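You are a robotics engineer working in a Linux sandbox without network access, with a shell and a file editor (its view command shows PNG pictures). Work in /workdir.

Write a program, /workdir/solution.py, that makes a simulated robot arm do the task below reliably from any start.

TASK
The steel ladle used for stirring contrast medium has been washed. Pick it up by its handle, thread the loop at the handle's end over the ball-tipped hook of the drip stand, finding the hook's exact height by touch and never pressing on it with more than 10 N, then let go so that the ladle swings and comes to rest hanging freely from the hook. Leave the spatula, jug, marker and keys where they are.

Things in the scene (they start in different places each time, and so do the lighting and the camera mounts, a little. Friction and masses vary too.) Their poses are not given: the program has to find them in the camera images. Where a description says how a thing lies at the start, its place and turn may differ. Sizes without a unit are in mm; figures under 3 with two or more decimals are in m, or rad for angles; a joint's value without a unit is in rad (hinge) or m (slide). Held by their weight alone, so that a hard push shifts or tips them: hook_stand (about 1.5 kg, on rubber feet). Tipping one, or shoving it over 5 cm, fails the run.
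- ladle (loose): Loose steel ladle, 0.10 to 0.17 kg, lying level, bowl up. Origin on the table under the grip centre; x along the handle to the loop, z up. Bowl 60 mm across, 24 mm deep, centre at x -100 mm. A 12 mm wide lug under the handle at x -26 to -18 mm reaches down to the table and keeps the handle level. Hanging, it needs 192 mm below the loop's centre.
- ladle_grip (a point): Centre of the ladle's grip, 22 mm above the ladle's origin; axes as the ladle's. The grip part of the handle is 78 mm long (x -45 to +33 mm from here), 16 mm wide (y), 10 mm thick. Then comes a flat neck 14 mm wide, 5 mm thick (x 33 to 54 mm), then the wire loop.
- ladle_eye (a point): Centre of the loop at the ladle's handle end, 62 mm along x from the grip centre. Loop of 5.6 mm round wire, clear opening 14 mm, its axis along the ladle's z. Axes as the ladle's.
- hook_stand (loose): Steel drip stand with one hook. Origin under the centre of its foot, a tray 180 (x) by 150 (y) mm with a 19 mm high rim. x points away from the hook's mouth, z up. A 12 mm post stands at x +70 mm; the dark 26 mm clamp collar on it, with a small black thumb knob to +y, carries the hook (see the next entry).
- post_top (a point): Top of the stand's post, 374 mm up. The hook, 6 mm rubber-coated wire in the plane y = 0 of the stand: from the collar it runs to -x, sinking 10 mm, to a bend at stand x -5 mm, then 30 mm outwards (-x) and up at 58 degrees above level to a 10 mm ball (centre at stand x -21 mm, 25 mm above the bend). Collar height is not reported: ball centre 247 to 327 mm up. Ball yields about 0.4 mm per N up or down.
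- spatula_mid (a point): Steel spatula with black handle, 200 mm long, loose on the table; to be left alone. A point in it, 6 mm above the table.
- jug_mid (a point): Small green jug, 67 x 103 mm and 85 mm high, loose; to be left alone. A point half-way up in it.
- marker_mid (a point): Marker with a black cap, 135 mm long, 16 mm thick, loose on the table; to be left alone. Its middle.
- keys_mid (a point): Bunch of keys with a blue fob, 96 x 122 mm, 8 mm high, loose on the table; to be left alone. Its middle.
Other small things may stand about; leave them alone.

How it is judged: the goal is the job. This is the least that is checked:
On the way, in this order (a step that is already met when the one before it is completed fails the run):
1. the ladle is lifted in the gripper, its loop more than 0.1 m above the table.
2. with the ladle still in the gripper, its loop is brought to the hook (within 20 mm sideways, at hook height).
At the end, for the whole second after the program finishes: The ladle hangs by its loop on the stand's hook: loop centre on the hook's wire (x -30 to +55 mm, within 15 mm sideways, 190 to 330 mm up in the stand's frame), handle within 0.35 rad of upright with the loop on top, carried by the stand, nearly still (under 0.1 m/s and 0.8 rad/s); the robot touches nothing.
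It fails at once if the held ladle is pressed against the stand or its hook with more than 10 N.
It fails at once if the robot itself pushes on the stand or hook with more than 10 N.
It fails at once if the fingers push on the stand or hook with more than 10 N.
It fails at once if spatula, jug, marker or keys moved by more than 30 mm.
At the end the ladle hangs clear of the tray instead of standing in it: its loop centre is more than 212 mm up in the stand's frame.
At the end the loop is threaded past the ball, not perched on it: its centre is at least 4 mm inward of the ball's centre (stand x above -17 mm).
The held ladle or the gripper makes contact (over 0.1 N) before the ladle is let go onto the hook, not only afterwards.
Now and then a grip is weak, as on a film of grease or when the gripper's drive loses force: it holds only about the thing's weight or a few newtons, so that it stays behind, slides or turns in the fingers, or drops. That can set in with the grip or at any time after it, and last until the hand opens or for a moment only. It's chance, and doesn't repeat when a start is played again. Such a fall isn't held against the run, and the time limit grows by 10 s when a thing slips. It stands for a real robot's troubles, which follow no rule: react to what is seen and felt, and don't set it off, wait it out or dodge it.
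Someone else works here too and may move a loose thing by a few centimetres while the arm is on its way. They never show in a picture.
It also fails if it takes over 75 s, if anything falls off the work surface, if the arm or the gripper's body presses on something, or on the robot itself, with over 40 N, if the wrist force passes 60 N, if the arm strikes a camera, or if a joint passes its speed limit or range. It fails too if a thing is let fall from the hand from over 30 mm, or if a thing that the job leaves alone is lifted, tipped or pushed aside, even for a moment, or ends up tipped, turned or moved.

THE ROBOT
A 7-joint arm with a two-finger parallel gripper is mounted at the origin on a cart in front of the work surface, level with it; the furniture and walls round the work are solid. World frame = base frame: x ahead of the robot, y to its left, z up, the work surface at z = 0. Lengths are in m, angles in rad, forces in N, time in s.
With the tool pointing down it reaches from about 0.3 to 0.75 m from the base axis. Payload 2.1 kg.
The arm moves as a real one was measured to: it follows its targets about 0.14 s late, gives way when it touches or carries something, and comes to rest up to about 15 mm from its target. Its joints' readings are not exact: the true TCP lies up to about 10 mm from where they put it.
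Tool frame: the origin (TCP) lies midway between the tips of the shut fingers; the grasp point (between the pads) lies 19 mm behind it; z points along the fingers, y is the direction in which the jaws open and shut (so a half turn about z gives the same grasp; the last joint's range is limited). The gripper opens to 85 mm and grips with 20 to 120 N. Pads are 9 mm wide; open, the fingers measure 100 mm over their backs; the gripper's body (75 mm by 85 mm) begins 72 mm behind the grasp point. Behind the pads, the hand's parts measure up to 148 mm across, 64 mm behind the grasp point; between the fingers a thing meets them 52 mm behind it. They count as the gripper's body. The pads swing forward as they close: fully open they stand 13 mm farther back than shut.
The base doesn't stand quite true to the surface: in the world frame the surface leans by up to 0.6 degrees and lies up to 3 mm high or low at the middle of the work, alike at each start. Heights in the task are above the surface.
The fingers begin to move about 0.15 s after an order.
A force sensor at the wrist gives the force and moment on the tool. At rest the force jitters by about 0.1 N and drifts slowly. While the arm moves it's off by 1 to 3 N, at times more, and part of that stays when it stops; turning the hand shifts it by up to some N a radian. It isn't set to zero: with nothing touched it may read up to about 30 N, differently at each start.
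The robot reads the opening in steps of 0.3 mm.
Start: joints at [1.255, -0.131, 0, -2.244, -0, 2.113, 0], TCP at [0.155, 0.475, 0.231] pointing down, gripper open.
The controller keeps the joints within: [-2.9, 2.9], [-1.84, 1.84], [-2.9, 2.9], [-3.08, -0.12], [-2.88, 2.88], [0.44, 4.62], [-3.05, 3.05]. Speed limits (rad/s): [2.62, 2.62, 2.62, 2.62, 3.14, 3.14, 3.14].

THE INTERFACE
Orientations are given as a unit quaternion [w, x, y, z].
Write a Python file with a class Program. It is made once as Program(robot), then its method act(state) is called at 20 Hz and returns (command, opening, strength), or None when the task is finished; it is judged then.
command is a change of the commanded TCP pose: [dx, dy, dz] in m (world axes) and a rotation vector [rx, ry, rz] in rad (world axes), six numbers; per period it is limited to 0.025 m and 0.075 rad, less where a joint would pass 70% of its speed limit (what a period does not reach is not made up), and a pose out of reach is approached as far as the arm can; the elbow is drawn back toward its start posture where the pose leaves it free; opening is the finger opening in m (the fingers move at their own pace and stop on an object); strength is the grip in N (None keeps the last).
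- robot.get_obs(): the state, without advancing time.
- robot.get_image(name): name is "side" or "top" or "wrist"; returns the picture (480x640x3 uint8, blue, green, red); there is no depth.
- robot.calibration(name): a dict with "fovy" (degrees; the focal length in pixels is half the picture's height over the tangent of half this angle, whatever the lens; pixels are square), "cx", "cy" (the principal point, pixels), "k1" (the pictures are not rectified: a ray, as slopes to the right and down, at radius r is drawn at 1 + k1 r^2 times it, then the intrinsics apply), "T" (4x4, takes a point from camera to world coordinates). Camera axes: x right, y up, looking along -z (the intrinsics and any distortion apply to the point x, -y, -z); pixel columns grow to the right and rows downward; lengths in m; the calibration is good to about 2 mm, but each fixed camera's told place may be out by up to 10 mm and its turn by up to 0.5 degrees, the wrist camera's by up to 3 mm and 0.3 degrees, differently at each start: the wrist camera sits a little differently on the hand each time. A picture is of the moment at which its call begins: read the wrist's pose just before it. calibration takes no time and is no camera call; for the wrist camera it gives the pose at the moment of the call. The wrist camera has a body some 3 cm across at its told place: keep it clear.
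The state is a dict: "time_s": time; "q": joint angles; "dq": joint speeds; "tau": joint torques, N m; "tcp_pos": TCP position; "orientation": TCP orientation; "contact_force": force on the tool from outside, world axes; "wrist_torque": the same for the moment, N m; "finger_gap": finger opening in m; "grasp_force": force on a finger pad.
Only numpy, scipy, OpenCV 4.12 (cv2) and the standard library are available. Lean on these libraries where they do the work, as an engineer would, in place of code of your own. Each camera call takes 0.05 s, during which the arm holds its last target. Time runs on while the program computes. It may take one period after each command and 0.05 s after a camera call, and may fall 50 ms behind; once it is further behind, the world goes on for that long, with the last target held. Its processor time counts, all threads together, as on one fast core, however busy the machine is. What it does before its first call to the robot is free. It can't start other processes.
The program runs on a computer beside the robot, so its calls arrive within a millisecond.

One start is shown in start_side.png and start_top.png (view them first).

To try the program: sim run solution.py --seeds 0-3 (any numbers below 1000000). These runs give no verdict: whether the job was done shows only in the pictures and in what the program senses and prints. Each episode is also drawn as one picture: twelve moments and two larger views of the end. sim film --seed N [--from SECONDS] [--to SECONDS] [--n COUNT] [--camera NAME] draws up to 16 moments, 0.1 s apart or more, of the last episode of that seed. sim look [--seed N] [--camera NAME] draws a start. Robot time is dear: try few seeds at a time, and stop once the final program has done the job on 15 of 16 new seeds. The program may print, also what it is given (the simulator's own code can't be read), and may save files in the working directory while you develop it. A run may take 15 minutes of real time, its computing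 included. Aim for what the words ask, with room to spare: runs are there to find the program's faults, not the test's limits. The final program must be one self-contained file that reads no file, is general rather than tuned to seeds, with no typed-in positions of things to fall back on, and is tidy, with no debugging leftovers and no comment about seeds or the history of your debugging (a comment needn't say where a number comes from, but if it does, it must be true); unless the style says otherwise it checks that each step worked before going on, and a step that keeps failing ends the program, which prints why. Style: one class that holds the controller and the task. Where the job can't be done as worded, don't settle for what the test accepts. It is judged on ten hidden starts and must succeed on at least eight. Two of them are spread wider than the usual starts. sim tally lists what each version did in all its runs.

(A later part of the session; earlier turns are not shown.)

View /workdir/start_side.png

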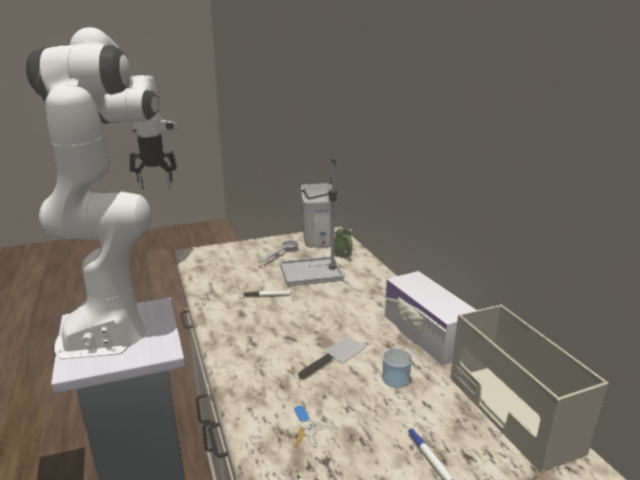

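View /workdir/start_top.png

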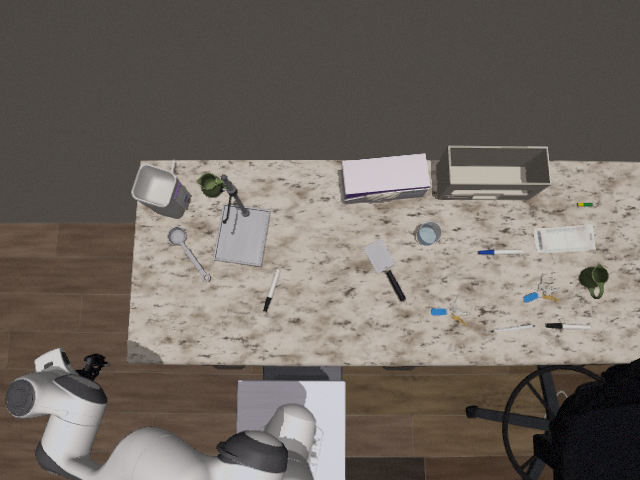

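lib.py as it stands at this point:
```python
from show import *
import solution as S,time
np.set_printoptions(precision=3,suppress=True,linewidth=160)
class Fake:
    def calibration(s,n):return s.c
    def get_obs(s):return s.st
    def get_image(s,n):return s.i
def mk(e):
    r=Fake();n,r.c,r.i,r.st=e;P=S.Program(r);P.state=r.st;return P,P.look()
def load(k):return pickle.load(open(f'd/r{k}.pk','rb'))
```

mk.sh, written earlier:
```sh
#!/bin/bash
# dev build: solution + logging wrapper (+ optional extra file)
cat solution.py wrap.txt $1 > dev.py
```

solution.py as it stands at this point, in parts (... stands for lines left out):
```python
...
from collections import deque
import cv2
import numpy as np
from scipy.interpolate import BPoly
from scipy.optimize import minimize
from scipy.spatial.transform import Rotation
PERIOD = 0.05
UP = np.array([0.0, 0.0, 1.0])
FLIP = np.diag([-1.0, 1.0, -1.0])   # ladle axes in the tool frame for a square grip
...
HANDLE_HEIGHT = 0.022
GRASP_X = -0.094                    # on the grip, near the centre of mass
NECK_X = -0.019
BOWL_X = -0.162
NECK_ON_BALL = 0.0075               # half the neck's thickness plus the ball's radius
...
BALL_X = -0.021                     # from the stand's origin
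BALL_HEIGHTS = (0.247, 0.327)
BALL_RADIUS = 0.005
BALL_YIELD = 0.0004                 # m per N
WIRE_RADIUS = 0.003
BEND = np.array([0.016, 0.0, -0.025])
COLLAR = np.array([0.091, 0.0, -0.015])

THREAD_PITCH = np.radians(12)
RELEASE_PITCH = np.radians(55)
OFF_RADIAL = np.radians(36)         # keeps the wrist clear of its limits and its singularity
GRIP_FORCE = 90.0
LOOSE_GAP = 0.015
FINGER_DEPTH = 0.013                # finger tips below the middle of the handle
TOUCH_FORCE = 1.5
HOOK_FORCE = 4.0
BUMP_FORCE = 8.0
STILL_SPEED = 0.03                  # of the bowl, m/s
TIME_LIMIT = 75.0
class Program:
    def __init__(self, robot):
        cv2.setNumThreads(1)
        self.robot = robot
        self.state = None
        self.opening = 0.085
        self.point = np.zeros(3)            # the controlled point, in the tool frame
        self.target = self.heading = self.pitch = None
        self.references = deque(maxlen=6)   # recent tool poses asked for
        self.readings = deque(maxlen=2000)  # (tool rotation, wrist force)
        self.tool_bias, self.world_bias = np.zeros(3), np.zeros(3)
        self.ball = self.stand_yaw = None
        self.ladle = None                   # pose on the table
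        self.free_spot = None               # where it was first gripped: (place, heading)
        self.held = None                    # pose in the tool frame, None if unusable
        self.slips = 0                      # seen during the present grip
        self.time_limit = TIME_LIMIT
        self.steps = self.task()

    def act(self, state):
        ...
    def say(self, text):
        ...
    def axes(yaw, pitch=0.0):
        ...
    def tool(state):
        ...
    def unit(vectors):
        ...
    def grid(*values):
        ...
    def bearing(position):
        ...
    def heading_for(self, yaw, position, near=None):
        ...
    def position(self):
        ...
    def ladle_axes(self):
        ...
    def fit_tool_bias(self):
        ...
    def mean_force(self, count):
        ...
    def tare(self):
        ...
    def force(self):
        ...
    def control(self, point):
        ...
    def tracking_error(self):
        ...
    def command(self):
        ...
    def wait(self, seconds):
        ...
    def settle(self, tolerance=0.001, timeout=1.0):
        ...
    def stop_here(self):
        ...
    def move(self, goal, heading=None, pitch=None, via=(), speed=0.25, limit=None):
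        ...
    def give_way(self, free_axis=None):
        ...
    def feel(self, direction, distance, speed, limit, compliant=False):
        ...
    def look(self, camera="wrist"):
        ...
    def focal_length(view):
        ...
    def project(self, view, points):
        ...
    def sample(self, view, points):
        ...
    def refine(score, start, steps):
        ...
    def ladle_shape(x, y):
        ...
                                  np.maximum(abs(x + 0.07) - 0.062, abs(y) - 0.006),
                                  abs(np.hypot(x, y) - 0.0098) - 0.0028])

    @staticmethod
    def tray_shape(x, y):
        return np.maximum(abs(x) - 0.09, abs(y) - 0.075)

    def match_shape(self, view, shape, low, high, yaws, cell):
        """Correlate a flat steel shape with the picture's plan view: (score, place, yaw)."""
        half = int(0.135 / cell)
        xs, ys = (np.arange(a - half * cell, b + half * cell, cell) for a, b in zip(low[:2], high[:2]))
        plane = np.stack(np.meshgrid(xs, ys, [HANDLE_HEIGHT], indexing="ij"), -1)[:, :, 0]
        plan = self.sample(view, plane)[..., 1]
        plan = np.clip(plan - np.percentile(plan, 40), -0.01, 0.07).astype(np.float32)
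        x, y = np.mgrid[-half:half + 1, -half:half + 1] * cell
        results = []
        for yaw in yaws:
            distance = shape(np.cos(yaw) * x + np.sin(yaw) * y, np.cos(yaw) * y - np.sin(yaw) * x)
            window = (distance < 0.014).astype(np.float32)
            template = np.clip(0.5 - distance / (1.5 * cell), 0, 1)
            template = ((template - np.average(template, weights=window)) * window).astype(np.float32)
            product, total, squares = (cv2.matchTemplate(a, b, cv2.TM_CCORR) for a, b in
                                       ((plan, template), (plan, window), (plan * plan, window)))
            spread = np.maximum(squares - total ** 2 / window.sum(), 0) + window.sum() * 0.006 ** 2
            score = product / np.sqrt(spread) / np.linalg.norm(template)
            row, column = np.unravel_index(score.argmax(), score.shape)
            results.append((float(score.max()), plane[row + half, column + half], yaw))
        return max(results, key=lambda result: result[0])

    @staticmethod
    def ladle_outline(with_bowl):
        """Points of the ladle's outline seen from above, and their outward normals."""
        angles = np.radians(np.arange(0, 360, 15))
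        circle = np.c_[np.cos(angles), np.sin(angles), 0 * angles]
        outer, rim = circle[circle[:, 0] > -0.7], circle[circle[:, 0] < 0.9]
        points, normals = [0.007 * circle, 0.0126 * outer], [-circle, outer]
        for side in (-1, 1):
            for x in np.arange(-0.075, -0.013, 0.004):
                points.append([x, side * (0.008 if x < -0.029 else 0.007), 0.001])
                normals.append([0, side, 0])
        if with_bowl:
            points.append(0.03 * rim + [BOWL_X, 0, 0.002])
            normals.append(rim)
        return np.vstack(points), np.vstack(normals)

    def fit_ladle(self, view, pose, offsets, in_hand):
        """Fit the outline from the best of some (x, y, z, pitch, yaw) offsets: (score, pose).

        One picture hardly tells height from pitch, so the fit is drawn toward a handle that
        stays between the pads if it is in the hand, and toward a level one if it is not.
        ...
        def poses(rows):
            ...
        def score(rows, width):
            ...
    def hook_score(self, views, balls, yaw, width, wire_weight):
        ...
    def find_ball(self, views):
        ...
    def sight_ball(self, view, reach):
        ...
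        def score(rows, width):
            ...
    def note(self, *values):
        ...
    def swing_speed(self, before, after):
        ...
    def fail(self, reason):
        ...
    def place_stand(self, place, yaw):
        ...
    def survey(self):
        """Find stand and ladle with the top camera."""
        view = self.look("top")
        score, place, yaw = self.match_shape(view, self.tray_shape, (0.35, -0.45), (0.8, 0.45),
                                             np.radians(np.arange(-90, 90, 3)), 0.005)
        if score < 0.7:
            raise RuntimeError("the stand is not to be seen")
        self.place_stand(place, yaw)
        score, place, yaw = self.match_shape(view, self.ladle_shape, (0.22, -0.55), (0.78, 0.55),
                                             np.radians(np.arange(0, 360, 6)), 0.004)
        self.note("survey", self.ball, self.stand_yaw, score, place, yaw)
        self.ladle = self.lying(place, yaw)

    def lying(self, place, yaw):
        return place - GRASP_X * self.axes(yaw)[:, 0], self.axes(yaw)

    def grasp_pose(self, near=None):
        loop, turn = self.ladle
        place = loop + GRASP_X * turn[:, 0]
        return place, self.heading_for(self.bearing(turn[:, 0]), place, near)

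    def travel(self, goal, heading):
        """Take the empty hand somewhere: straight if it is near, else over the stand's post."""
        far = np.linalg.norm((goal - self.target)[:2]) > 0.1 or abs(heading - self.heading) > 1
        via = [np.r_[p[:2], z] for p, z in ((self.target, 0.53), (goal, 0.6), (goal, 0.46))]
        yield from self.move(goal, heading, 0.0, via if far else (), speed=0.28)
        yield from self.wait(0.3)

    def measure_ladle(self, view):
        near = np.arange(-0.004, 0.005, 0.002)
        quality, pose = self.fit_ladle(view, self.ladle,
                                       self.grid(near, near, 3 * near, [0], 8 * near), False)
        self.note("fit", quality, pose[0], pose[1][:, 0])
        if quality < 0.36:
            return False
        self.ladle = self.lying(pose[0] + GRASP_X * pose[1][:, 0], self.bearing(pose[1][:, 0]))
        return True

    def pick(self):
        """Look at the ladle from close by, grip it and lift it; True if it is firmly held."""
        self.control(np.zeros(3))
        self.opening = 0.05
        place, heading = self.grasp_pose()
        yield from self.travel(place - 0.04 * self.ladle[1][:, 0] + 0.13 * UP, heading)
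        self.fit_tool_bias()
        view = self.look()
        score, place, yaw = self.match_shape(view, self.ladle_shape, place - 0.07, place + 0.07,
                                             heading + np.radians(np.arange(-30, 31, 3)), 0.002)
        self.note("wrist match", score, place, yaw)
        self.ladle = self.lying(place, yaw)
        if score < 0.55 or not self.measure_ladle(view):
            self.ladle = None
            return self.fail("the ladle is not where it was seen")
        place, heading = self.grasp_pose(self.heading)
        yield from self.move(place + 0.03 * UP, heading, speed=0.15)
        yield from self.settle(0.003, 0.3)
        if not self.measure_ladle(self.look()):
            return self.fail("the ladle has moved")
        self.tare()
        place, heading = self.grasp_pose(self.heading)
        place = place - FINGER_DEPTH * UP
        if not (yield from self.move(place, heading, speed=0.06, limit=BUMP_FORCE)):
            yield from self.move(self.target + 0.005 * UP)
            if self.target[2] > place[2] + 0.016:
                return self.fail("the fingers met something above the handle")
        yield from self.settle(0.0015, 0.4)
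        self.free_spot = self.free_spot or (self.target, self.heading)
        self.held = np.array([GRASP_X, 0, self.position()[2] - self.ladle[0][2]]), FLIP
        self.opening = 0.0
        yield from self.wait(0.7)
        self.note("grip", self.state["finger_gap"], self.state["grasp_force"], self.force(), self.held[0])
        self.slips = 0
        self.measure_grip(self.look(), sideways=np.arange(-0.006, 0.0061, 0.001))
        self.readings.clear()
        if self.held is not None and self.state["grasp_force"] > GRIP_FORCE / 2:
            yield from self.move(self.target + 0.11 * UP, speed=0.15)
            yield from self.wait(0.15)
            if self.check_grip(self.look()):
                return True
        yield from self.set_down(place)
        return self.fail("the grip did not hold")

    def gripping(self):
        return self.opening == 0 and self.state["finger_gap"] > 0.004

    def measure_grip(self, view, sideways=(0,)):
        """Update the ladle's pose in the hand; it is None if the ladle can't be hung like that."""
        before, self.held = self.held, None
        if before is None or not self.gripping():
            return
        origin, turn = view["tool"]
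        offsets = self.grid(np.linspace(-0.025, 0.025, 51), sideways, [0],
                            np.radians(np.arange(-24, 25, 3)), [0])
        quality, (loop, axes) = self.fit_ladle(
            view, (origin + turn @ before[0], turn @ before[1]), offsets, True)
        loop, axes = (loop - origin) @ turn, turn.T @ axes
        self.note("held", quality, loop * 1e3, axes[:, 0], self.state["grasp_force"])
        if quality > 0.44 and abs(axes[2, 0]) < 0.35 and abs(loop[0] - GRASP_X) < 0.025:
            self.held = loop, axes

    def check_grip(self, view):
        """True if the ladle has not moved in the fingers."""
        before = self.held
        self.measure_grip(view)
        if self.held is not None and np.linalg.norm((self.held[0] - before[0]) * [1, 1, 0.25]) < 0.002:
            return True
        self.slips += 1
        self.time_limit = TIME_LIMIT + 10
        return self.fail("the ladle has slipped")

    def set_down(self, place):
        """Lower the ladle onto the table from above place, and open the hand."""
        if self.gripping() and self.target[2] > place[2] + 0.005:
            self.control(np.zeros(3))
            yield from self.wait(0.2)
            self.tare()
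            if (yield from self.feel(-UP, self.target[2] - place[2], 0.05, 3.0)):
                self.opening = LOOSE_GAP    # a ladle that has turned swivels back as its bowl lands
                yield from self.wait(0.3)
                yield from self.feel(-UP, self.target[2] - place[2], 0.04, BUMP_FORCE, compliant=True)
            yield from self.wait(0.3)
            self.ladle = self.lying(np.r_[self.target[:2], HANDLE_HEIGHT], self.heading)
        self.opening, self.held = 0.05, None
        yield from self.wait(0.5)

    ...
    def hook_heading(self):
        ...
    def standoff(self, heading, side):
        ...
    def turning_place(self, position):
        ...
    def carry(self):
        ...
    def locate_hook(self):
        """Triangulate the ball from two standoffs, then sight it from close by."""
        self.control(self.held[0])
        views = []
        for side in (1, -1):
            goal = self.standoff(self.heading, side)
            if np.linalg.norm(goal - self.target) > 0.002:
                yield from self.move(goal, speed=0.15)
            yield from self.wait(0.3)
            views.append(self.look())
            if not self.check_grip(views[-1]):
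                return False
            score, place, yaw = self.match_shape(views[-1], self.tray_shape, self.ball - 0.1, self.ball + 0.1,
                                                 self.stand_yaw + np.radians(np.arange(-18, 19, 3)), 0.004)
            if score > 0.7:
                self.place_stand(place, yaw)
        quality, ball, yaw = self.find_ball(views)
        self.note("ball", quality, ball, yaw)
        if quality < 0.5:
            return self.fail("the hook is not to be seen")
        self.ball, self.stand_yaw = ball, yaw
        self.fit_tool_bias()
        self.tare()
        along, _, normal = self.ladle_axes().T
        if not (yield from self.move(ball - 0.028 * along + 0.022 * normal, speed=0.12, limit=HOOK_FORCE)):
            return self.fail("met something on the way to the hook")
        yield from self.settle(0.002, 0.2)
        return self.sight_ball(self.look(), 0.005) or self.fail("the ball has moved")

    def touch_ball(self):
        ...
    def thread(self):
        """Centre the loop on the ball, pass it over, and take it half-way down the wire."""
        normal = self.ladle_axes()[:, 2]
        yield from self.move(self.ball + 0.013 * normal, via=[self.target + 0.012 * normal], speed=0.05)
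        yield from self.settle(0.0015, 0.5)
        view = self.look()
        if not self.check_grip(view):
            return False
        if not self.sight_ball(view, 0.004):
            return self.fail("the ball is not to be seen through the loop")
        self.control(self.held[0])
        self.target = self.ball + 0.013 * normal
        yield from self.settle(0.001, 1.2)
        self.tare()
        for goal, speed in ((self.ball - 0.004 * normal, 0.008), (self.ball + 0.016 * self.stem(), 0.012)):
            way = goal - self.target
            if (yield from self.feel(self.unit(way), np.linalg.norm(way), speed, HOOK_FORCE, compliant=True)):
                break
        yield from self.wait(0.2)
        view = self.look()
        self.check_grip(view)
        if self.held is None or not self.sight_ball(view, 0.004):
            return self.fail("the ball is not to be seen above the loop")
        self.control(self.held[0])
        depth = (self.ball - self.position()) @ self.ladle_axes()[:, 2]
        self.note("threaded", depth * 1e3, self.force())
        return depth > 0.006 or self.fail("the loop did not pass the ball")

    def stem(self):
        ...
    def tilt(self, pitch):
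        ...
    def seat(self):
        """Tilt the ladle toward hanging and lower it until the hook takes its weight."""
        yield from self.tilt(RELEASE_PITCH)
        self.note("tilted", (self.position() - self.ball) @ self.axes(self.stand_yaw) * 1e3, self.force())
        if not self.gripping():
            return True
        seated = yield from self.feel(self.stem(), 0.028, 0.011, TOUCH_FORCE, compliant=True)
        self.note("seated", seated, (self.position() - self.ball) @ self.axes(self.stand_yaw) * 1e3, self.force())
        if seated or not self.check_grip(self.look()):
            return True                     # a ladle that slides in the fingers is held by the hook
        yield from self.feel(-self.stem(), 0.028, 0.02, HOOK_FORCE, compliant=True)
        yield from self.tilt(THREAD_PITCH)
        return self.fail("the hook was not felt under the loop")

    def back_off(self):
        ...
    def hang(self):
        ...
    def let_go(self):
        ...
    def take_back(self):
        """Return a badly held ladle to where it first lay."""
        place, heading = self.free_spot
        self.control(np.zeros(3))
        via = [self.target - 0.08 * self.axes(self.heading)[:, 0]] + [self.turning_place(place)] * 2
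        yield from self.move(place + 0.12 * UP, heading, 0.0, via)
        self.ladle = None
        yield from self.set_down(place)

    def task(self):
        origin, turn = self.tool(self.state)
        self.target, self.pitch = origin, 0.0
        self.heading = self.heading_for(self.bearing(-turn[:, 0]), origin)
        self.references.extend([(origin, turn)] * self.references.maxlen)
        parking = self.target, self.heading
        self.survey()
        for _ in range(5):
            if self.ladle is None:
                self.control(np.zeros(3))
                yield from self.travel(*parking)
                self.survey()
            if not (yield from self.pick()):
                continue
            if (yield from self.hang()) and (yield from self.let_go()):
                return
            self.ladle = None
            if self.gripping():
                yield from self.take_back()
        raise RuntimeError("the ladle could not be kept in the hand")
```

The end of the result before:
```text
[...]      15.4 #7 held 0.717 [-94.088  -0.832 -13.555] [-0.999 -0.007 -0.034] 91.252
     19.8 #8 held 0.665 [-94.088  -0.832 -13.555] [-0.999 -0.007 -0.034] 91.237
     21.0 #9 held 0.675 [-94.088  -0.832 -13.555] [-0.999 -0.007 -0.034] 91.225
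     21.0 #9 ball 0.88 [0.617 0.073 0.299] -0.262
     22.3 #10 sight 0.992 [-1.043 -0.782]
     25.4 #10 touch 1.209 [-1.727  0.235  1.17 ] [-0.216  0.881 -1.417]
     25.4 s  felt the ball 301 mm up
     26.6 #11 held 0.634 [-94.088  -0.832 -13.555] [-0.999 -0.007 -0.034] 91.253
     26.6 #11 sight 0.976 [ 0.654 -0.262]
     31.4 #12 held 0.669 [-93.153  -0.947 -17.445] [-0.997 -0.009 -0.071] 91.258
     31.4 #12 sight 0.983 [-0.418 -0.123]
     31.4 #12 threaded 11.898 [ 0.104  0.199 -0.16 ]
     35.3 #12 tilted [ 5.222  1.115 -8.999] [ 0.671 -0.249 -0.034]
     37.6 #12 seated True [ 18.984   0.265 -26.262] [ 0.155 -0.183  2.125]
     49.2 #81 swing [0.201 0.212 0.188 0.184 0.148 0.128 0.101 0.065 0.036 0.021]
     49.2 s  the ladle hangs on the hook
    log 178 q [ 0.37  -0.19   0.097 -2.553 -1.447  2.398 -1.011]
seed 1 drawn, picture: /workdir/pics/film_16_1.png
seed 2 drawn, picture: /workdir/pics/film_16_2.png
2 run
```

```bash
cd /workdir; cat ed.py - > ed1.py <<'E'
rep("GRIP_FORCE = 90.0","GRIP_FORCE = 115.0")
rep('''        if quality > 0.44 and abs(axes[2, 0]) < 0.35 and abs(loop[0] - GRASP_X) < 0.025:
            self.held = loop, axes
''','''        needed = 0.42 if self.same_grip((loop, axes), before) else 0.53
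        if quality > needed and abs(axes[2, 0]) < 0.35 and abs(loop[0] - GRASP_X) < 0.025:
            self.held = loop, axes

    @staticmethod
    def same_grip(one, other):
        """Whether two poses in the hand agree; the camera's depth is the least certain."""
        return np.linalg.norm((one[0] - other[0]) * [1, 1, 0.25]) < 0.002
''')
rep("np.linalg.norm((self.held[0] - before[0]) * [1, 1, 0.25]) < 0.002","self.same_grip(self.held, before)")
open('solution.py','w').write(s)
E
python3 ed1.py
cat > drop.txt <<'E'
Logged=Program
class Program(Logged):
    t0=None;n=0
    def locate_hook(s):
        s.t0=s.t0 or s.state['time_s']+0.1
        return (yield from Logged.locate_hook(s))
    def pick(s):
        s.n+=1
        if s.n>1:
            s.control(np.zeros(3));s.opening=.05
            h=s.hook_heading()
            yield from s.travel(s.ball*[1,1,0]+s.axes(h)@[-.16,0,.3],h)
            s.look();s.look('side')
            raise RuntimeError('test over')
        return (yield from Logged.pick(s))
    def act(s,st):
        c=Logged.act(s,st)
        if c and s.t0 and s.t0<st['time_s']<s.t0+.3:return c[0],.0175,c[2]
        return c
E
./mk.sh drop.txt; sim run dev.py --seeds 5-8 | grep -v -e held -e fit -e match
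```

```text
seed 5: ran (20.0 s, 0.6 s of it while the program computed)
  peaks (forces smoothed over 0.04 s; joint_speed as a share of its limit): {'wrist_N': 4.66, 'joint_speed': 0.43}
  printed:
      0.0 #0 survey [ 0.609 -0.027  0.287] -0.157 0.896 [0.472 0.142 0.022] 5.655
      7.3 #2 grip 0.011 114.194 [-1.183 -1.067  4.683] [-0.094  0.    -0.012]
     11.4 s  the ladle has slipped
     14.9 #7 survey [ 0.609 -0.027  0.287] -0.157 0.67 [0.424 0.046 0.022] 3.875
     18.6 s  giving up: test over
    log 072 q [ 0.557 -0.24  -0.371 -2.148 -0.108  1.922 -2.227]
seed 6: ran (21.89 s, 0.54 s of it while the program computed)
  peaks (forces smoothed over 0.04 s; joint_speed as a share of its limit): {'wrist_N': 4.98, 'joint_speed': 0.47}
  printed:
      0.0 #0 survey [0.559 0.071 0.287] -0.052 0.859 [ 0.404 -0.302  0.022] 3.142
      8.5 #2 grip 0.009 115.1 [-0.301  0.442  3.511] [-0.094  0.    -0.013]
     13.9 s  the ladle has slipped
     17.1 #7 survey [0.554 0.071 0.287] -0.052 0.722 [0.444 0.138 0.022] 5.131
     20.5 s  giving up: test over
    log 671 q [ 0.706 -0.411 -0.322 -2.302 -0.139  1.914 -2.172]
seed 7: ran (21.92 s, 0.52 s of it while the program computed)
  peaks (forces smoothed over 0.04 s; joint_speed as a share of its limit): {'wrist_N': 3.57, 'joint_speed': 0.48}
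  printed:
      0.0 #0 survey [0.544 0.103 0.287] -0.157 0.931 [ 0.44  -0.346  0.022] 3.351
      8.7 #2 grip 0.01 115.335 [-0.636 -0.134  2.91 ] [-0.094  0.    -0.014]
     14.0 s  the ladle has slipped
     17.2 #7 survey [0.544 0.103 0.287] -0.157 0.607 [0.484 0.246 0.022] 3.246
     20.5 s  giving up: test over
    log 246 q [ 0.745 -0.424 -0.303 -2.316 -0.132  1.914 -2.174]
seed 8: ran (22.82 s, 0.57 s of it while the program computed)
  peaks (forces smoothed over 0.04 s; joint_speed as a share of its limit): {'wrist_N': 5.36, 'joint_speed': 0.43}; upsets: ['ladle was moved 16 mm at 3.8 s']
  printed:
      0.0 #0 survey [0.569 0.062 0.287] 0.157 0.869 [0.396 0.246 0.022] 1.047
      8.1 #2 grip 0.01 114.974 [-0.119 -0.182  2.978] [-0.094  0.    -0.013]
     12.4 s  the ladle has slipped
     16.8 #7 survey [0.569 0.062 0.287] 0.157 0.639 [ 0.5   -0.046  0.022] 0.0
     21.4 s  giving up: test over
    log 952 q [ 0.069 -0.331 -0.151 -2.256 -0.056  1.924  2.323]
seed 5 drawn, picture: /workdir/pics/film_20_5.png
seed 6 drawn, picture: /workdir/pics/film_20_6.png
seed 7 drawn, picture: /workdir/pics/film_20_7.png
seed 8 drawn, picture: /workdir/pics/film_20_8.png
4 run
```

```bash
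cd /workdir; python3 -c "
from lib import *
I=[]
for k in ('072','671','246','952'):
    log,im=load(k)
    I+=[im[6][2],cv2.resize(im[7][2][160:340,160:400],(640,480),interpolation=cv2.INTER_CUBIC),im[8][2]]
cv2.imwrite('m.png',grid(I,3,.85))"
```

View /workdir/m.png

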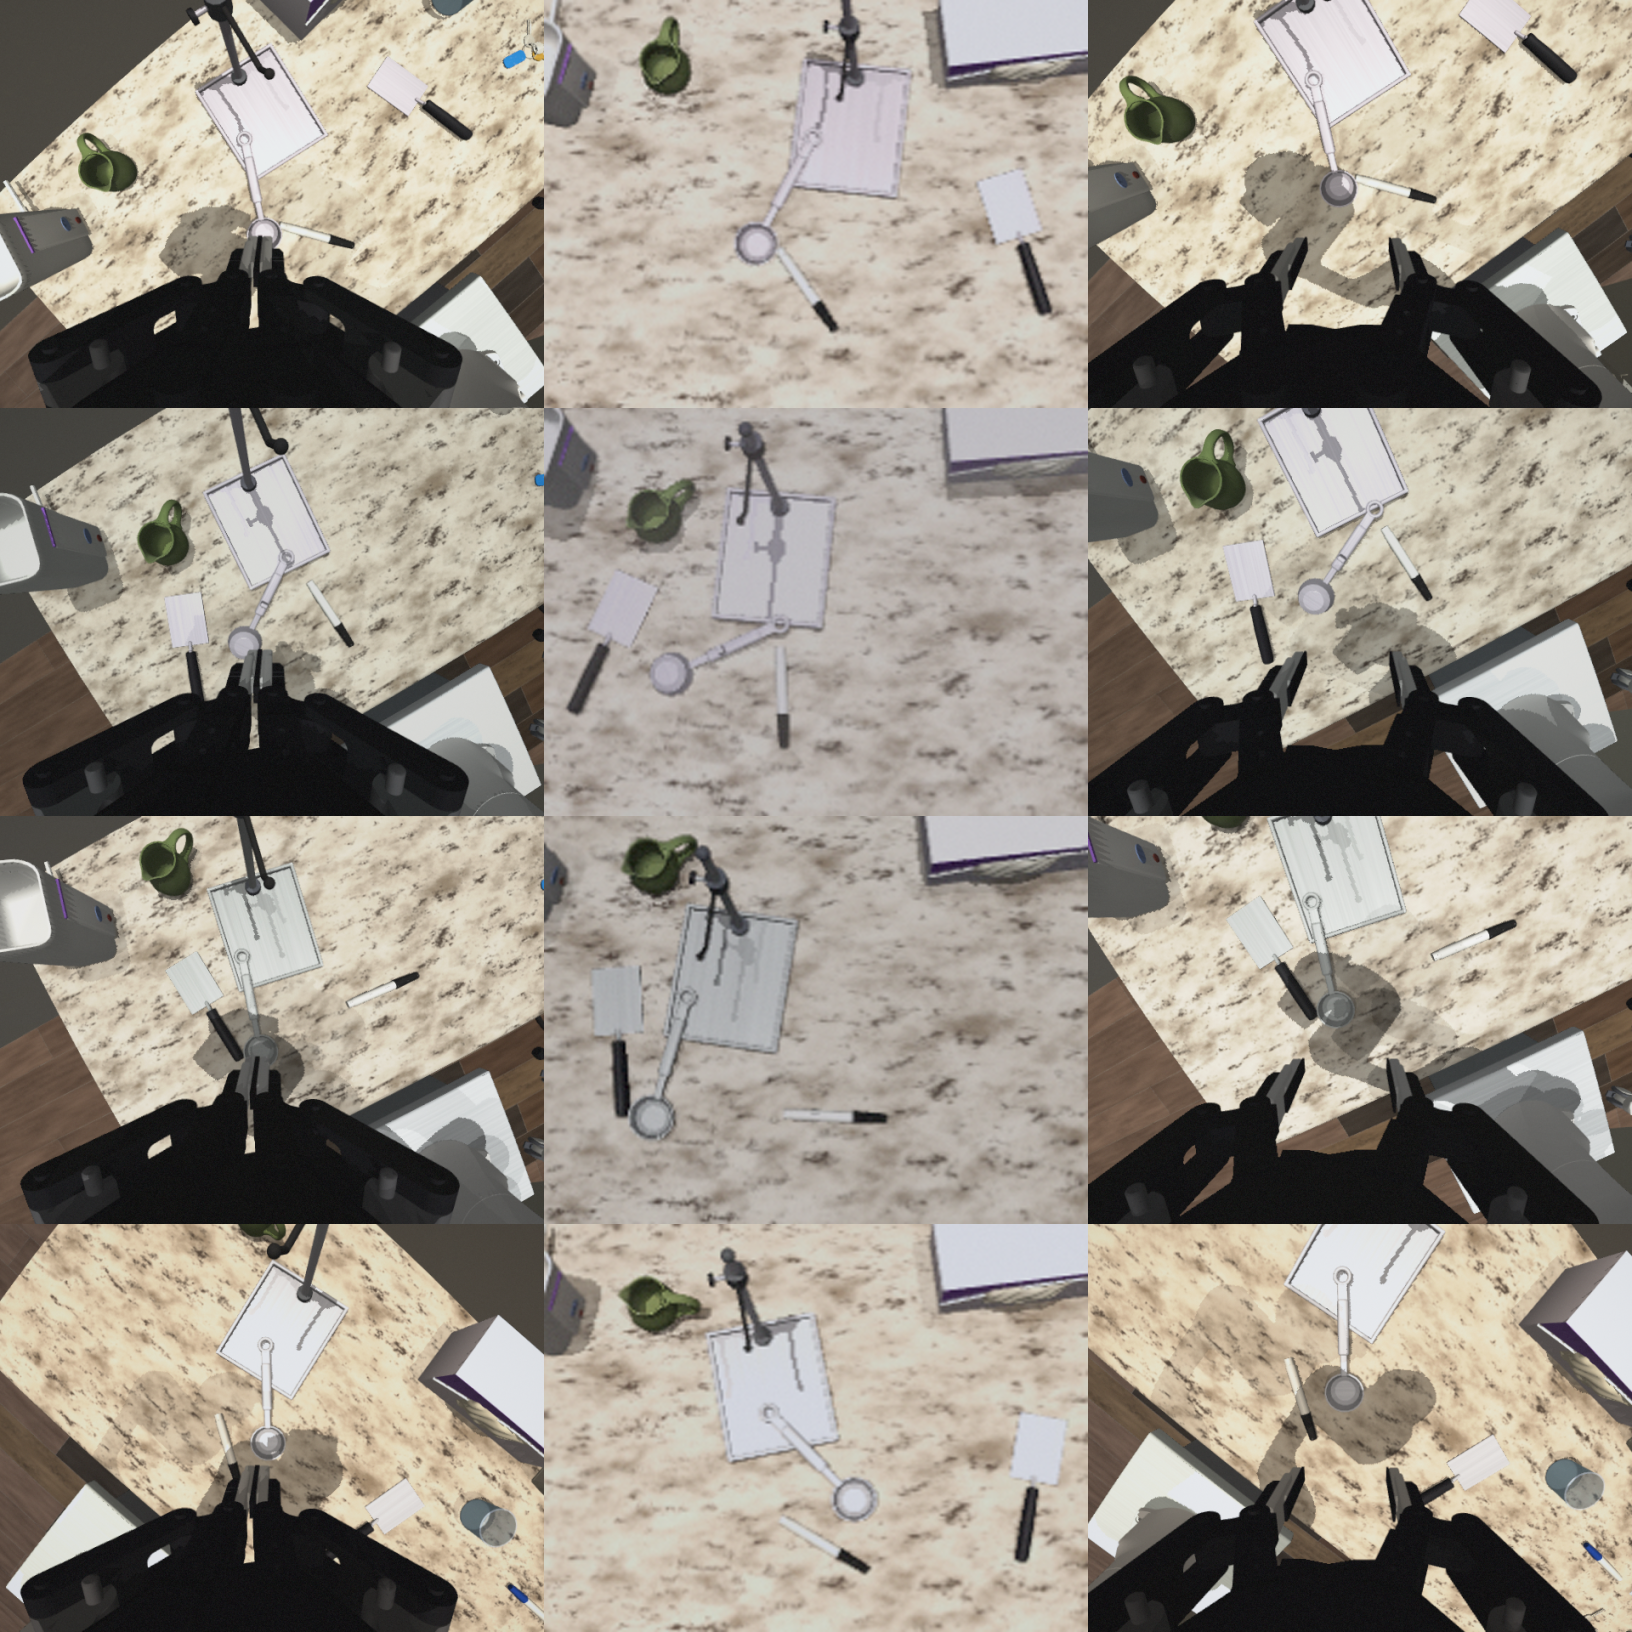

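```bash
cd /workdir; cat > t5.py <<'E'
from lib import *
def match(self,view,shape,low,high,yaws,cell,wl,we):
        half = int(0.135 / cell)
        xs, ys = (np.arange(a - half * cell, b + half * cell, cell) for a, b in zip(low[:2], high[:2]))
        plane = np.stack(np.meshgrid(xs, ys, [.022], indexing="ij"), -1)[:, :, 0]
        light,plan = cv2.split(self.sample(view, plane))
        def doubled(im):
            a,b=np.gradient(im);return (a+1j*b)**2
        e=doubled(light/wl)+doubled(plan/0.01);e/=abs(e)+1;e=np.dstack([e.real,e.imag]).astype(np.float32)
        plan = np.clip(plan - np.percentile(plan, 40), -0.01, 0.07).astype(np.float32)
        x, y = np.mgrid[-half:half + 1, -half:half + 1] * cell
        results = []
        for yaw in yaws:
            distance = shape(np.cos(yaw) * x + np.sin(yaw) * y, np.cos(yaw) * y - np.sin(yaw) * x)
            window = (distance < 0.014).astype(np.float32)
            template = np.clip(0.5 - distance / (1.5 * cell), 0, 1)
            t=doubled(template);t/=abs(t).sum();t=np.dstack([t.real,t.imag]).astype(np.float32)
            template = ((template - np.average(template, weights=window)) * window).astype(np.float32)
            product, total, squares = (cv2.matchTemplate(a, b, cv2.TM_CCORR) for a, b in
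                                       ((plan, template), (plan, window), (plan * plan, window)))
            spread = np.maximum(squares - total ** 2 / window.sum(), 0) + window.sum() * 0.006 ** 2
            c = product / np.sqrt(spread) / np.linalg.norm(template)
            ed=cv2.matchTemplate(e,t,cv2.TM_CCORR)
            score=(1-we)*c+we*ed
            row, column = np.unravel_index(score.argmax(), score.shape)
            results.append((float(score.max()), plane[row + half, column + half], yaw,c[row,column],ed[row,column]))
        results.sort(key=lambda r:-r[0]);b=results[0]
        o=[r for r in results if np.linalg.norm(r[1]-b[1])>.04 or np.cos(r[2]-b[2])<.8][0]
        return np.r_[b[0],b[1][:2],b[2:]],round(o[0],2)
for wl,we in ((.03,.7),(.05,.7),(.03,1)):
  print(wl,we)
  for k in ('072','671','246','952'):
    log,im=load(k);P,v=mk(im[7]);t=time.time()
    a=match(P,v,P.ladle_shape,(.22,-.55),(.78,.55),np.radians(np.arange(0,360,5)),.003,wl,we);t=time.time()-t
    P,v=mk(im[8]);b=match(P,v,P.ladle_shape,a[0][1:3]-.07,a[0][1:3]+.07,np.radians(np.arange(0,360,4)),.002,wl,we)
    print(k,a,round(t,2),b)
log,im=load('728');R=[]
for i in list(range(1,9))+list(range(11,27)):
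    P,v=mk((im[0][0],im[0][1],cv2.imread(f'pics/look_{i}.png'),im[0][3]))
    a=match(P,v,P.ladle_shape,(.22,-.55),(.78,.55),np.radians(np.arange(0,360,5)),.003,.03,.7);R.append((round(a[0][0],2),a[1]))
print(np.array(R).T)
E
python3 t5.py
```

```text
0.03 0.7
072 (array([0.586, 0.532, 0.065, 5.76 , 0.545, 0.604]), 0.5) 0.68 (array([0.677, 0.538, 0.075, 5.794, 0.595, 0.712]), 0.4)
671 (array([0.663, 0.445, 0.137, 5.149, 0.743, 0.628]), 0.48) 0.69 (array([0.77 , 0.449, 0.153, 5.166, 0.79 , 0.761]), 0.41)
246 (array([0.604, 0.448, 0.182, 6.021, 0.493, 0.652]), 0.47) 0.7 (array([0.634, 0.446, 0.196, 6.004, 0.595, 0.65 ]), 0.39)
952 (array([0.598, 0.481, 0.002, 0.785, 0.543, 0.622]), 0.49) 0.69 (array([0.71 , 0.487, 0.016, 0.768, 0.595, 0.759]), 0.43)
0.05 0.7
072 (array([0.554, 0.532, 0.065, 5.76 , 0.545, 0.558]), 0.49) 0.67 (array([0.668, 0.538, 0.075, 5.794, 0.595, 0.7  ]), 0.41)
671 (array([0.643, 0.445, 0.137, 5.149, 0.743, 0.6  ]), 0.46) 0.7 (array([0.759, 0.449, 0.153, 5.166, 0.79 , 0.745]), 0.41)
246 (array([0.572, 0.448, 0.185, 6.021, 0.578, 0.569]), 0.46) 0.72 (array([0.64 , 0.446, 0.195, 6.004, 0.583, 0.664]), 0.38)
952 (array([0.565, 0.481, 0.002, 0.785, 0.543, 0.575]), 0.48) 0.68 (array([0.702, 0.487, 0.016, 0.768, 0.595, 0.748]), 0.41)
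0.03 1
072 (array([0.604, 0.532, 0.065, 5.76 , 0.545, 0.604]), 0.49) 0.68 (array([0.712, 0.538, 0.075, 5.794, 0.595, 0.712]), 0.35)
671 (array([0.628, 0.445, 0.137, 5.149, 0.743, 0.628]), 0.47) 0.68 (array([0.761, 0.449, 0.153, 5.166, 0.79 , 0.761]), 0.37)
246 (array([0.652, 0.448, 0.182, 6.021, 0.493, 0.652]), 0.5) 0.68 (array([0.66 , 0.446, 0.194, 6.004, 0.556, 0.66 ]), 0.34)
952 (array([0.63 , 0.484, 0.002, 0.698, 0.522, 0.63 ]), 0.5) 0.67 (array([0.756, 0.488, 0.014, 0.768, 0.566, 0.756]), 0.39)
[[0.76 0.82 0.75 0.7  0.8  0.78 0.7  0.81 0.81 0.79 0.8  0.75 0.69 0.77 0.76 0.75 0.79 0.78 0.81 0.68 0.79 0.82 0.74 0.75]
 [0.53 0.5  0.51 0.49 0.54 0.48 0.47 0.45 0.5  0.49 0.46 0.54 0.49 0.45 0.51 0.44 0.49 0.44 0.53 0.43 0.48 0.49 0.49 0.51]]
```

```bash
cd /workdir; cat ed.py - > ed1.py <<'E'
a=s.index("    def match_shape");b=s.index("    @staticmethod\n    def ladle_outline")
s=s[:a]+'''    def match_shape(self, view, shape, low, high, yaws, cell):
        """Search the picture's plan view for a flat steel shape: (score, place, yaw).

        The score blends the correlation of blueness with the agreement of edge directions,
        which is all that shows of steel lying on steel.
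        """
        def directions(image):
            along_x, along_y = np.gradient(image)
            return (along_x + 1j * along_y) ** 2

        def correlate(image, template):
            image, template = (np.dstack([a.real, a.imag]) if np.iscomplexobj(a) else a
                               for a in (image, template))
            return cv2.matchTemplate(image.astype(np.float32), template.astype(np.float32), cv2.TM_CCORR)

        half = int(0.135 / cell)
        xs, ys = (np.arange(a - half * cell, b + half * cell, cell) for a, b in zip(low[:2], high[:2]))
        plane = np.stack(np.meshgrid(xs, ys, [HANDLE_HEIGHT], indexing="ij"), -1)[:, :, 0]
        light, blue = cv2.split(self.sample(view, plane))
        edges = directions(light / 0.03) + directions(blue / 0.01)
        edges /= abs(edges) + 1
        blue = np.clip(blue - np.percentile(blue, 40), -0.01, 0.07)
        x, y = np.mgrid[-half:half + 1, -half:half + 1] * cell
        results = []
        for yaw in yaws:
            distance = shape(np.cos(yaw) * x + np.sin(yaw) * y, np.cos(yaw) * y - np.sin(yaw) * x)
            body, window = np.clip(0.5 - distance / (1.5 * cell), 0, 1), distance < 0.014
            outline = directions(body)
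            body = (body - body[window].mean()) * window
            spread = correlate(blue ** 2, window) - correlate(blue, window) ** 2 / window.sum()
            spread = np.maximum(spread, 0) + window.sum() * 0.006 ** 2
            score = (0.35 * correlate(blue, body / np.linalg.norm(body)) / np.sqrt(spread)
                     + 0.65 * correlate(edges, outline / abs(outline).sum()))
            row, column = np.unravel_index(score.argmax(), score.shape)
            results.append((float(score.max()), plane[row + half, column + half], yaw))
        return max(results, key=lambda result: result[0])

'''+s[b:]
rep("np.radians(np.arange(0, 360, 6)), 0.004)","np.radians(np.arange(0, 360, 5)), 0.003)")
rep('''        if score < 0.7:
            raise''','''        self.note("tray", score)
        if score < 0.6:
            raise''')
rep('''        self.ladle = self.lying(place, yaw)

    def lying''','''        if score < 0.5:
            raise RuntimeError("the ladle is not to be seen")
        self.ladle = self.lying(place, yaw)

    def lying''')
rep("            if score > 0.7:\n","            self.note('tray', score)\n            if score > 0.6:\n")
a=s.index("    def travel");b=s.index("    def measure_ladle")
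s=s[:a]+'''    def travel(self, goal, heading, pitch=0.0):
        """Take the empty hand somewhere: straight if it is near, else over the stand's post."""
        self.control(np.zeros(3))
        far = np.linalg.norm((goal - self.target)[:2]) > 0.1 or abs(heading - self.heading) > 1
        via = [np.r_[p[:2], z] for p, z in ((self.target, 0.53), (goal, 0.6), (goal, 0.46))]
        yield from self.move(goal, heading, pitch, via if far else (), speed=0.28)
        yield from self.wait(0.3)

    def hook_distance(self, position):
        """Distance, seen from above, to the hook and its post."""
        x, y, _ = (position - self.ball) @ self.axes(self.stand_yaw)
        return np.hypot(x - np.clip(x, 0, COLLAR[0]), y)

'''+s[b:]
a=s.index("    def pick");b=s.index("    def gripping")
s=s[:a]+'''    def approach(self):
        """Bring the open fingers just above the ladle's grip, measuring it on the way."""
        self.opening = 0.042
        place, heading = self.grasp_pose()
        if self.hook_distance(place) < 0.06:
            raise RuntimeError("the ladle lies under the hook, where the hand has no room")
        # Leaning back keeps the wrist camera off the hook if the ladle has fallen near it.
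        lean = np.radians(12) if self.hook_distance(self.ladle[0]) < 0.07 else 0.0
        yield from self.travel(place - 0.04 * self.ladle[1][:, 0] + 0.13 * UP, heading, lean)
        self.fit_tool_bias()
        view = self.look()
        score, place, yaw = self.match_shape(view, self.ladle_shape, place - 0.07, place + 0.07,
                                             heading + np.radians(np.arange(-30, 31, 3)), 0.002)
        self.note("wrist match", score, place, yaw)
        self.ladle = self.lying(place, yaw)
        if score < 0.45 or not self.measure_ladle(view):
            self.ladle = None
            return self.fail("the ladle is not where it was seen")
        place, heading = self.grasp_pose(self.heading)
        yield from self.move(place + 0.03 * UP, heading, speed=0.15)
        yield from self.settle(0.003, 0.3)
        return self.measure_ladle(self.look()) or self.fail("the ladle has moved")

    def pick(self):
        """Grip the ladle and lift it; True if it is firmly held."""
        place, heading = self.grasp_pose(self.heading)
        goal = place - FINGER_DEPTH * UP
        self.tare()
        yield from self.move(place + 0.012 * UP, heading, speed=0.08, limit=BUMP_FORCE)
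        by_tray = self.hook_distance(place) < 0.16
        speed, limit = (0.014, 2.5) if by_tray else (0.04, 5.0)
        if (yield from self.feel(-UP, self.target[2] - goal[2], speed, limit)):
            self.note("bumped", self.target - place, self.force())
            yield from self.move(self.target + 0.003 * UP)
            if self.target[2] > place[2] + 0.003:
                return self.fail("the fingers met something above the handle")
        yield from self.settle(0.0015, 0.4)
        self.free_spot = self.free_spot or (goal, self.heading)
        axes = FLIP @ self.axes(0.0, -self.pitch)
        self.held = axes @ [-GRASP_X, 0, place[2] - self.position()[2]], axes
        self.opening = 0.0
        yield from self.wait(0.65)
        self.note("grip", self.state["finger_gap"], self.state["grasp_force"], self.force(), self.held[0])
        self.slips = 0
        self.measure_grip(self.look(), sideways=np.arange(-0.006, 0.0061, 0.001))
        self.readings.clear()
        goal = self.target
        if self.held is not None and self.state["grasp_force"] > GRIP_FORCE / 2:
            yield from self.move(goal + 0.11 * UP, speed=0.15)
            yield from self.wait(0.15)
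            self.check_grip(self.look())
            if self.held is not None and self.state["grasp_force"] > GRIP_FORCE / 2:
                return True
        yield from self.set_down(goal)
        return self.fail("the grip did not hold")

'''+s[b:]
rep("abs(axes[2, 0]) < 0.35","abs(axes[2, 0]) < 0.4")
rep("self.opening, self.held = 0.05, None","self.opening, self.held = 0.042, None")
rep('''        yield from self.move(self.ball + 0.013 * normal, via=[self.target + 0.012 * normal], speed=0.05)
''','''        camera = np.array(self.robot.calibration("wrist")["T"])[:3, 3]
        in_line = self.ball + 0.013 * self.unit(camera - self.position())
        yield from self.move(in_line, via=[self.target + 0.012 * normal], speed=0.05)
''')
rep('''        yield from self.tilt(RELEASE_PITCH)
''','''        yield from self.tilt(RELEASE_PITCH - max(-np.arcsin(self.held[1][2, 0]), 0))
''')
rep('''                self.control(np.zeros(3))
                yield from self.travel(*parking)
                self.survey()
            if not (yield from self.pick()):
                continue
''','''                yield from self.travel(*parking)
                self.survey()
            if not ((yield from self.approach()) and (yield from self.pick())):
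                continue
''')
rep('''            self.ladle = None
            if self.gripping():
                yield from self.take_back()
''','''            self.ladle = self.held = None
            if self.gripping():
                yield from self.take_back()
''')
rep('''        self.ladle = None
        yield from self.set_down(place)''','''        yield from self.set_down(place)''')
open('solution.py','w').write(s)
E
python3 ed1.py; cat > t6.py <<'E'
from lib import *
log,im=load('728');R=[]
for i in list(range(1,9))+list(range(11,27)):
    P,v=mk((im[0][0],im[0][1],cv2.imread(f'pics/look_{i}.png'),im[0][3]));o=[];P.note=lambda *a:o.append(a);t=time.time();P.survey();R.append((o[0][1],*P.ball[:2],P.stand_yaw,o[1][3],time.time()-t))
print(np.array(R).T.round(2))
for k in ('072','671','246','952','214','178','517','728'):
    log,im=load(k);P,v=mk(im[0]);P.survey();b0,y0=P.ball,P.stand_yaw
    print(k,y0,[(lambda r:np.r_[r[0],r[1][:2],r[2]])(P.match_shape(mk(im[j])[1],P.tray_shape,b0-.1,b0+.1,y0+np.radians(np.arange(-18,19,3)),.004)) for j in (5,6)])
E
python3 t6.py
cat > drop.txt <<'E'
Logged=Program
class Program(Logged):
    t0=None
    def locate_hook(s):
        s.t0=s.t0 or s.state['time_s']+0.1
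        return (yield from Logged.locate_hook(s))
    def act(s,st):
        c=Logged.act(s,st)
        if c and s.t0 and s.t0<st['time_s']<s.t0+.3:return c[0],.0175,c[2]
        return c
E
./mk.sh drop.txt; sim run dev.py --seeds 6-7
```

```text
[[ 0.74  0.76  0.75  0.74  0.79  0.73  0.68  0.76  0.82  0.72  0.79  0.79  0.73  0.73  0.75  0.71  0.72  0.79  0.77  0.69  0.82  0.73  0.73  0.76]
 [ 0.56  0.53  0.63  0.58  0.62  0.61  0.59  0.57  0.57  0.55  0.57  0.57  0.52  0.66  0.54  0.61  0.55  0.65  0.54  0.61  0.64  0.56  0.5   0.64]
 [ 0.    0.09  0.07 -0.04  0.07 -0.01  0.09  0.15  0.09  0.07 -0.01  0.11  0.15 -0.03  0.06  0.17  0.11  0.01  0.01  0.12  0.07  0.08 -0.11  0.12]
 [-0.31  0.31 -0.21  0.05 -0.21 -0.1  -0.1  -0.16  0.21  0.16 -0.21 -0.31 -0.21 -0.1   0.26 -0.26 -0.1  -0.05 -0.26 -0.26  0.05 -0.26  0.05 -0.26]
 [ 0.77  0.83  0.77  0.71  0.81  0.79  0.72  0.82  0.81  0.8   0.81  0.76  0.71  0.78  0.77  0.76  0.8   0.79  0.82  0.7   0.79  0.82  0.75  0.76]
 [ 0.88  0.89  0.9   0.87  0.96  0.91  0.91  0.91  0.91  0.9   0.9   0.93  0.95  0.93  0.93  0.95  0.94  0.94  0.94  0.9   0.9   0.92  0.95  0.94]]
072 -0.15707963267948966 [array([ 0.605,  0.637, -0.019, -0.105]), array([ 0.671,  0.637, -0.019, -0.105])]
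671 -0.05235987755982989 [array([ 0.711,  0.579,  0.083, -0.052]), array([ 0.748,  0.579,  0.083, -0.052])]
246 -0.15707963267948966 [array([ 0.591,  0.564,  0.115, -0.157]), array([ 0.68 ,  0.564,  0.115, -0.157])]
952 0.15707963267948966 [array([0.605, 0.593, 0.078, 0.157]), array([0.74 , 0.593, 0.078, 0.209])]
214 0.2617993877991494 [array([0.591, 0.522, 0.076, 0.314]), array([0.636, 0.522, 0.08 , 0.262])]
178 -0.2617993877991494 [array([ 0.25 ,  0.653,  0.057, -0.419]), array([ 0.263,  0.617,  0.085, -0.576])]
517 -0.2617993877991494 [array([ 0.616,  0.657,  0.058, -0.262]), array([ 0.662,  0.657,  0.054, -0.262])]
728 -0.3141592653589793 [array([ 0.694,  0.576,  0.009, -0.262]), array([ 0.585,  0.576,  0.009, -0.262])]
seed 6: ran (69.53 s, 2.62 s of it while the program computed)
  peaks (forces smoothed over 0.04 s; joint_speed as a share of its limit): {'wrist_N': 10.26, 'joint_speed': 0.47}
  printed:
      0.0 #0 tray 0.689
      0.0 #0 survey [0.559 0.071 0.287] -0.052 0.726 [ 0.403 -0.301  0.022] 3.142
      5.9 #1 wrist match 0.75 [ 0.411 -0.291  0.022] 3.089
      5.9 #1 fit 0.657 [ 0.317 -0.289  0.03 ] [-0.999  0.028  0.042]
      7.3 #2 fit 0.663 [ 0.315 -0.29   0.031] [-0.999  0.032  0.012]
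      9.8 #2 grip 0.009 115.785 [0.063 0.4   2.784] [-0.094  0.    -0.012]
      9.8 #3 held 0.686 [-95.289  -0.883 -12.369] [-1.    -0.005 -0.02 ] 115.785
     11.1 #4 held 0.677 [-95.289  -0.883 -12.369] [-1.    -0.005 -0.02 ] 115.349
     14.4 #5 held 0.715 [-95.289  -0.883 -12.369] [-1.    -0.005 -0.02 ] 115.316
     14.4 #5 tray 0.718
     15.1 s  the ladle has slipped
     18.3 #7 tray 0.697
     18.3 #7 survey [0.559 0.071 0.287] -0.052 0.685 [0.442 0.146 0.022] 4.974
     22.9 #8 wrist match 0.699 [0.446 0.16  0.022] 4.974
     22.9 #8 fit 0.638 [0.472 0.071 0.016] [ 0.272 -0.962  0.015]
     24.4 #9 fit 0.64 [0.472 0.07  0.018] [ 0.275 -0.961  0.012]
     27.7 #9 grip 0.009 116.717 [ 0.124 -0.078  6.65 ] [-0.094  0.    -0.013]
     27.7 #10 held 0.701 [-95.053   0.176 -10.922] [-1.     0.011  0.011] 116.717
     29.0 #11 held 0.687 [-95.08   -0.351 -12.083] [-0.999  0.004 -0.041] 119.037
     30.9 #12 held 0.687 [-95.08   -0.351 -12.083] [-0.999  0.004 -0.041] 119.083
     30.9 #12 tray 0.699
     32.1 #13 held 0.681 [-95.08   -0.351 -12.083] [-0.999  0.004 -0.041] 119.076
     32.1 #13 tray 0.661
     32.1 #13 ball 0.754 [0.557 0.082 0.333] -0.102
     33.5 #14 sight 0.917 [-0.357 -0.556]
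     36.3 #14 touch 3.19 [-0.451  0.189  1.578] [3.101 1.641 4.272]
     36.3 s  felt the ball 337 mm up
     37.3 #15 held 0.704 [-95.08   -0.351 -12.083] [-0.999  0.004 -0.041] 119.085
     37.3 #15 sight 0.996 [ 0.12  -0.299]
     42.2 #16 held 0.673 [-95.08   -0.351 -12.083] [-0.999  0.004 -0.041] 119.069
     42.2 #16 sight 0.997 [-0.254 -0.302]
     42.2 #16 threaded 15.203 [-0.346  0.412 -0.128]
     45.9 #16 tilted [  4.201  -0.847 -16.774] [-1.859  1.264 -0.948]
     46.6 #16 seated True [  4.225   3.518 -18.737] [-2.177  0.596  0.463]
     68.2 #151 swing [0.148 0.195 0.188 0.174 0.17  0.163 0.199 0.223 0.211 0.196 0.191 0.189 0.172 0.145 0.14  0.125 0.084 0.054 0.022 0.001]
     68.2 s  the ladle hangs on the hook
    log 671 q [ 0.277 -0.538  0.314 -2.727 -1.06   2.406 -1.296]
seed 7: ran (62.3 s, 2.55 s of it while the program computed)
  peaks (forces smoothed over 0.04 s; joint_speed as a share of its limit): {'wrist_N': 6.57, 'joint_speed': 0.5}
  printed:
      0.0 #0 tray 0.739
      0.0 #0 survey [0.544 0.103 0.287] -0.157 0.812 [ 0.439 -0.346  0.022] 3.403
      6.0 #1 wrist match 0.758 [ 0.445 -0.344  0.022] 3.351
      6.0 #1 fit 0.663 [ 0.352 -0.366  0.029] [-0.973 -0.227  0.038]
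      7.5 #2 fit 0.653 [ 0.35  -0.367  0.03 ] [-0.974 -0.228  0.014]
      9.5 #2 grip 0.01 116.183 [-1.453  0.131  3.492] [-0.094  0.    -0.012]
      9.5 #3 held 0.694 [-93.585   0.508 -12.793] [-1.    -0.006 -0.018] 116.183
     10.9 #4 held 0.709 [-93.585   0.508 -12.793] [-1.    -0.006 -0.018] 115.611
     14.2 #5 held 0.65 [-93.585   0.508 -12.793] [-1.    -0.006 -0.018] 115.622
     14.2 #5 tray 0.604
     14.9 s  the ladle has slipped
     18.0 #7 tray 0.686
     18.0 #7 survey [0.544 0.103 0.287] -0.157 0.644 [0.451 0.176 0.022] 0.0
     22.6 #8 wrist match 0.671 [0.447 0.184 0.022] 6.231
     22.6 #8 fit 0.557 [0.542 0.18  0.02 ] [ 0.999 -0.045 -0.015]
     24.0 #9 fit 0.496 [0.544 0.181 0.03 ] [ 1.    -0.024  0.011]
     27.2 #9 grip 0.01 114.347 [-0.578 -0.443  3.85 ] [-0.094  0.    -0.013]
     27.2 #10 held 0.595 [-94.221   1.449 -20.984] [-0.997  0.002 -0.078] 114.347
     28.5 #11 held 0.627 [-94.124   1.349 -19.681] [-0.998  0.001 -0.058] 113.82
     30.4 #12 held 0.667 [-94.124   1.349 -19.681] [-0.998  0.001 -0.058] 113.82
     30.4 #12 tray 0.573
     31.6 #13 held 0.689 [-94.124   1.349 -19.681] [-0.998  0.001 -0.058] 113.811
     31.6 #13 tray 0.596
     31.6 #13 ball 0.918 [0.543 0.114 0.277] -0.159
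     33.4 #14 sight 0.956 [-1.107 -0.721]
     36.4 #14 touch 2.504 [-1.317  0.185  1.282] [ 0.331  3.001 -5.45 ]
     36.4 s  felt the ball 279 mm up
     37.9 #15 held 0.682 [-94.124   1.349 -19.681] [-0.998  0.001 -0.058] 113.83
     37.9 #15 sight 0.984 [ 0.548 -0.416]
     42.8 #16 held 0.745 [-94.124   1.349 -19.681] [-0.998  0.001 -0.058] 113.817
     42.8 #16 sight 0.978 [-0.341 -0.249]
     42.8 #16 threaded 15.609 [ 0.018 -0.078 -0.037]
     46.5 #16 tilted [ 11.005  -0.92  -14.541] [ 0.564 -1.38  -0.971]
     47.3 #16 seated True [ 14.766  -1.835 -17.342] [-1.516 -0.742  1.08 ]
     60.9 #98 swing [0.215 0.191 0.231 0.184 0.172 0.188 0.193 0.15  0.099 0.08  0.06  0.018]
     60.9 s  the ladle hangs on the hook
    log 246 q [ 0.377 -0.411  0.223 -2.756 -1.29   2.443 -1.081]
seed 6 drawn, picture: /workdir/pics/film_22_6.png
seed 7 drawn, picture: /workdir/pics/film_22_7.png
2 run
```

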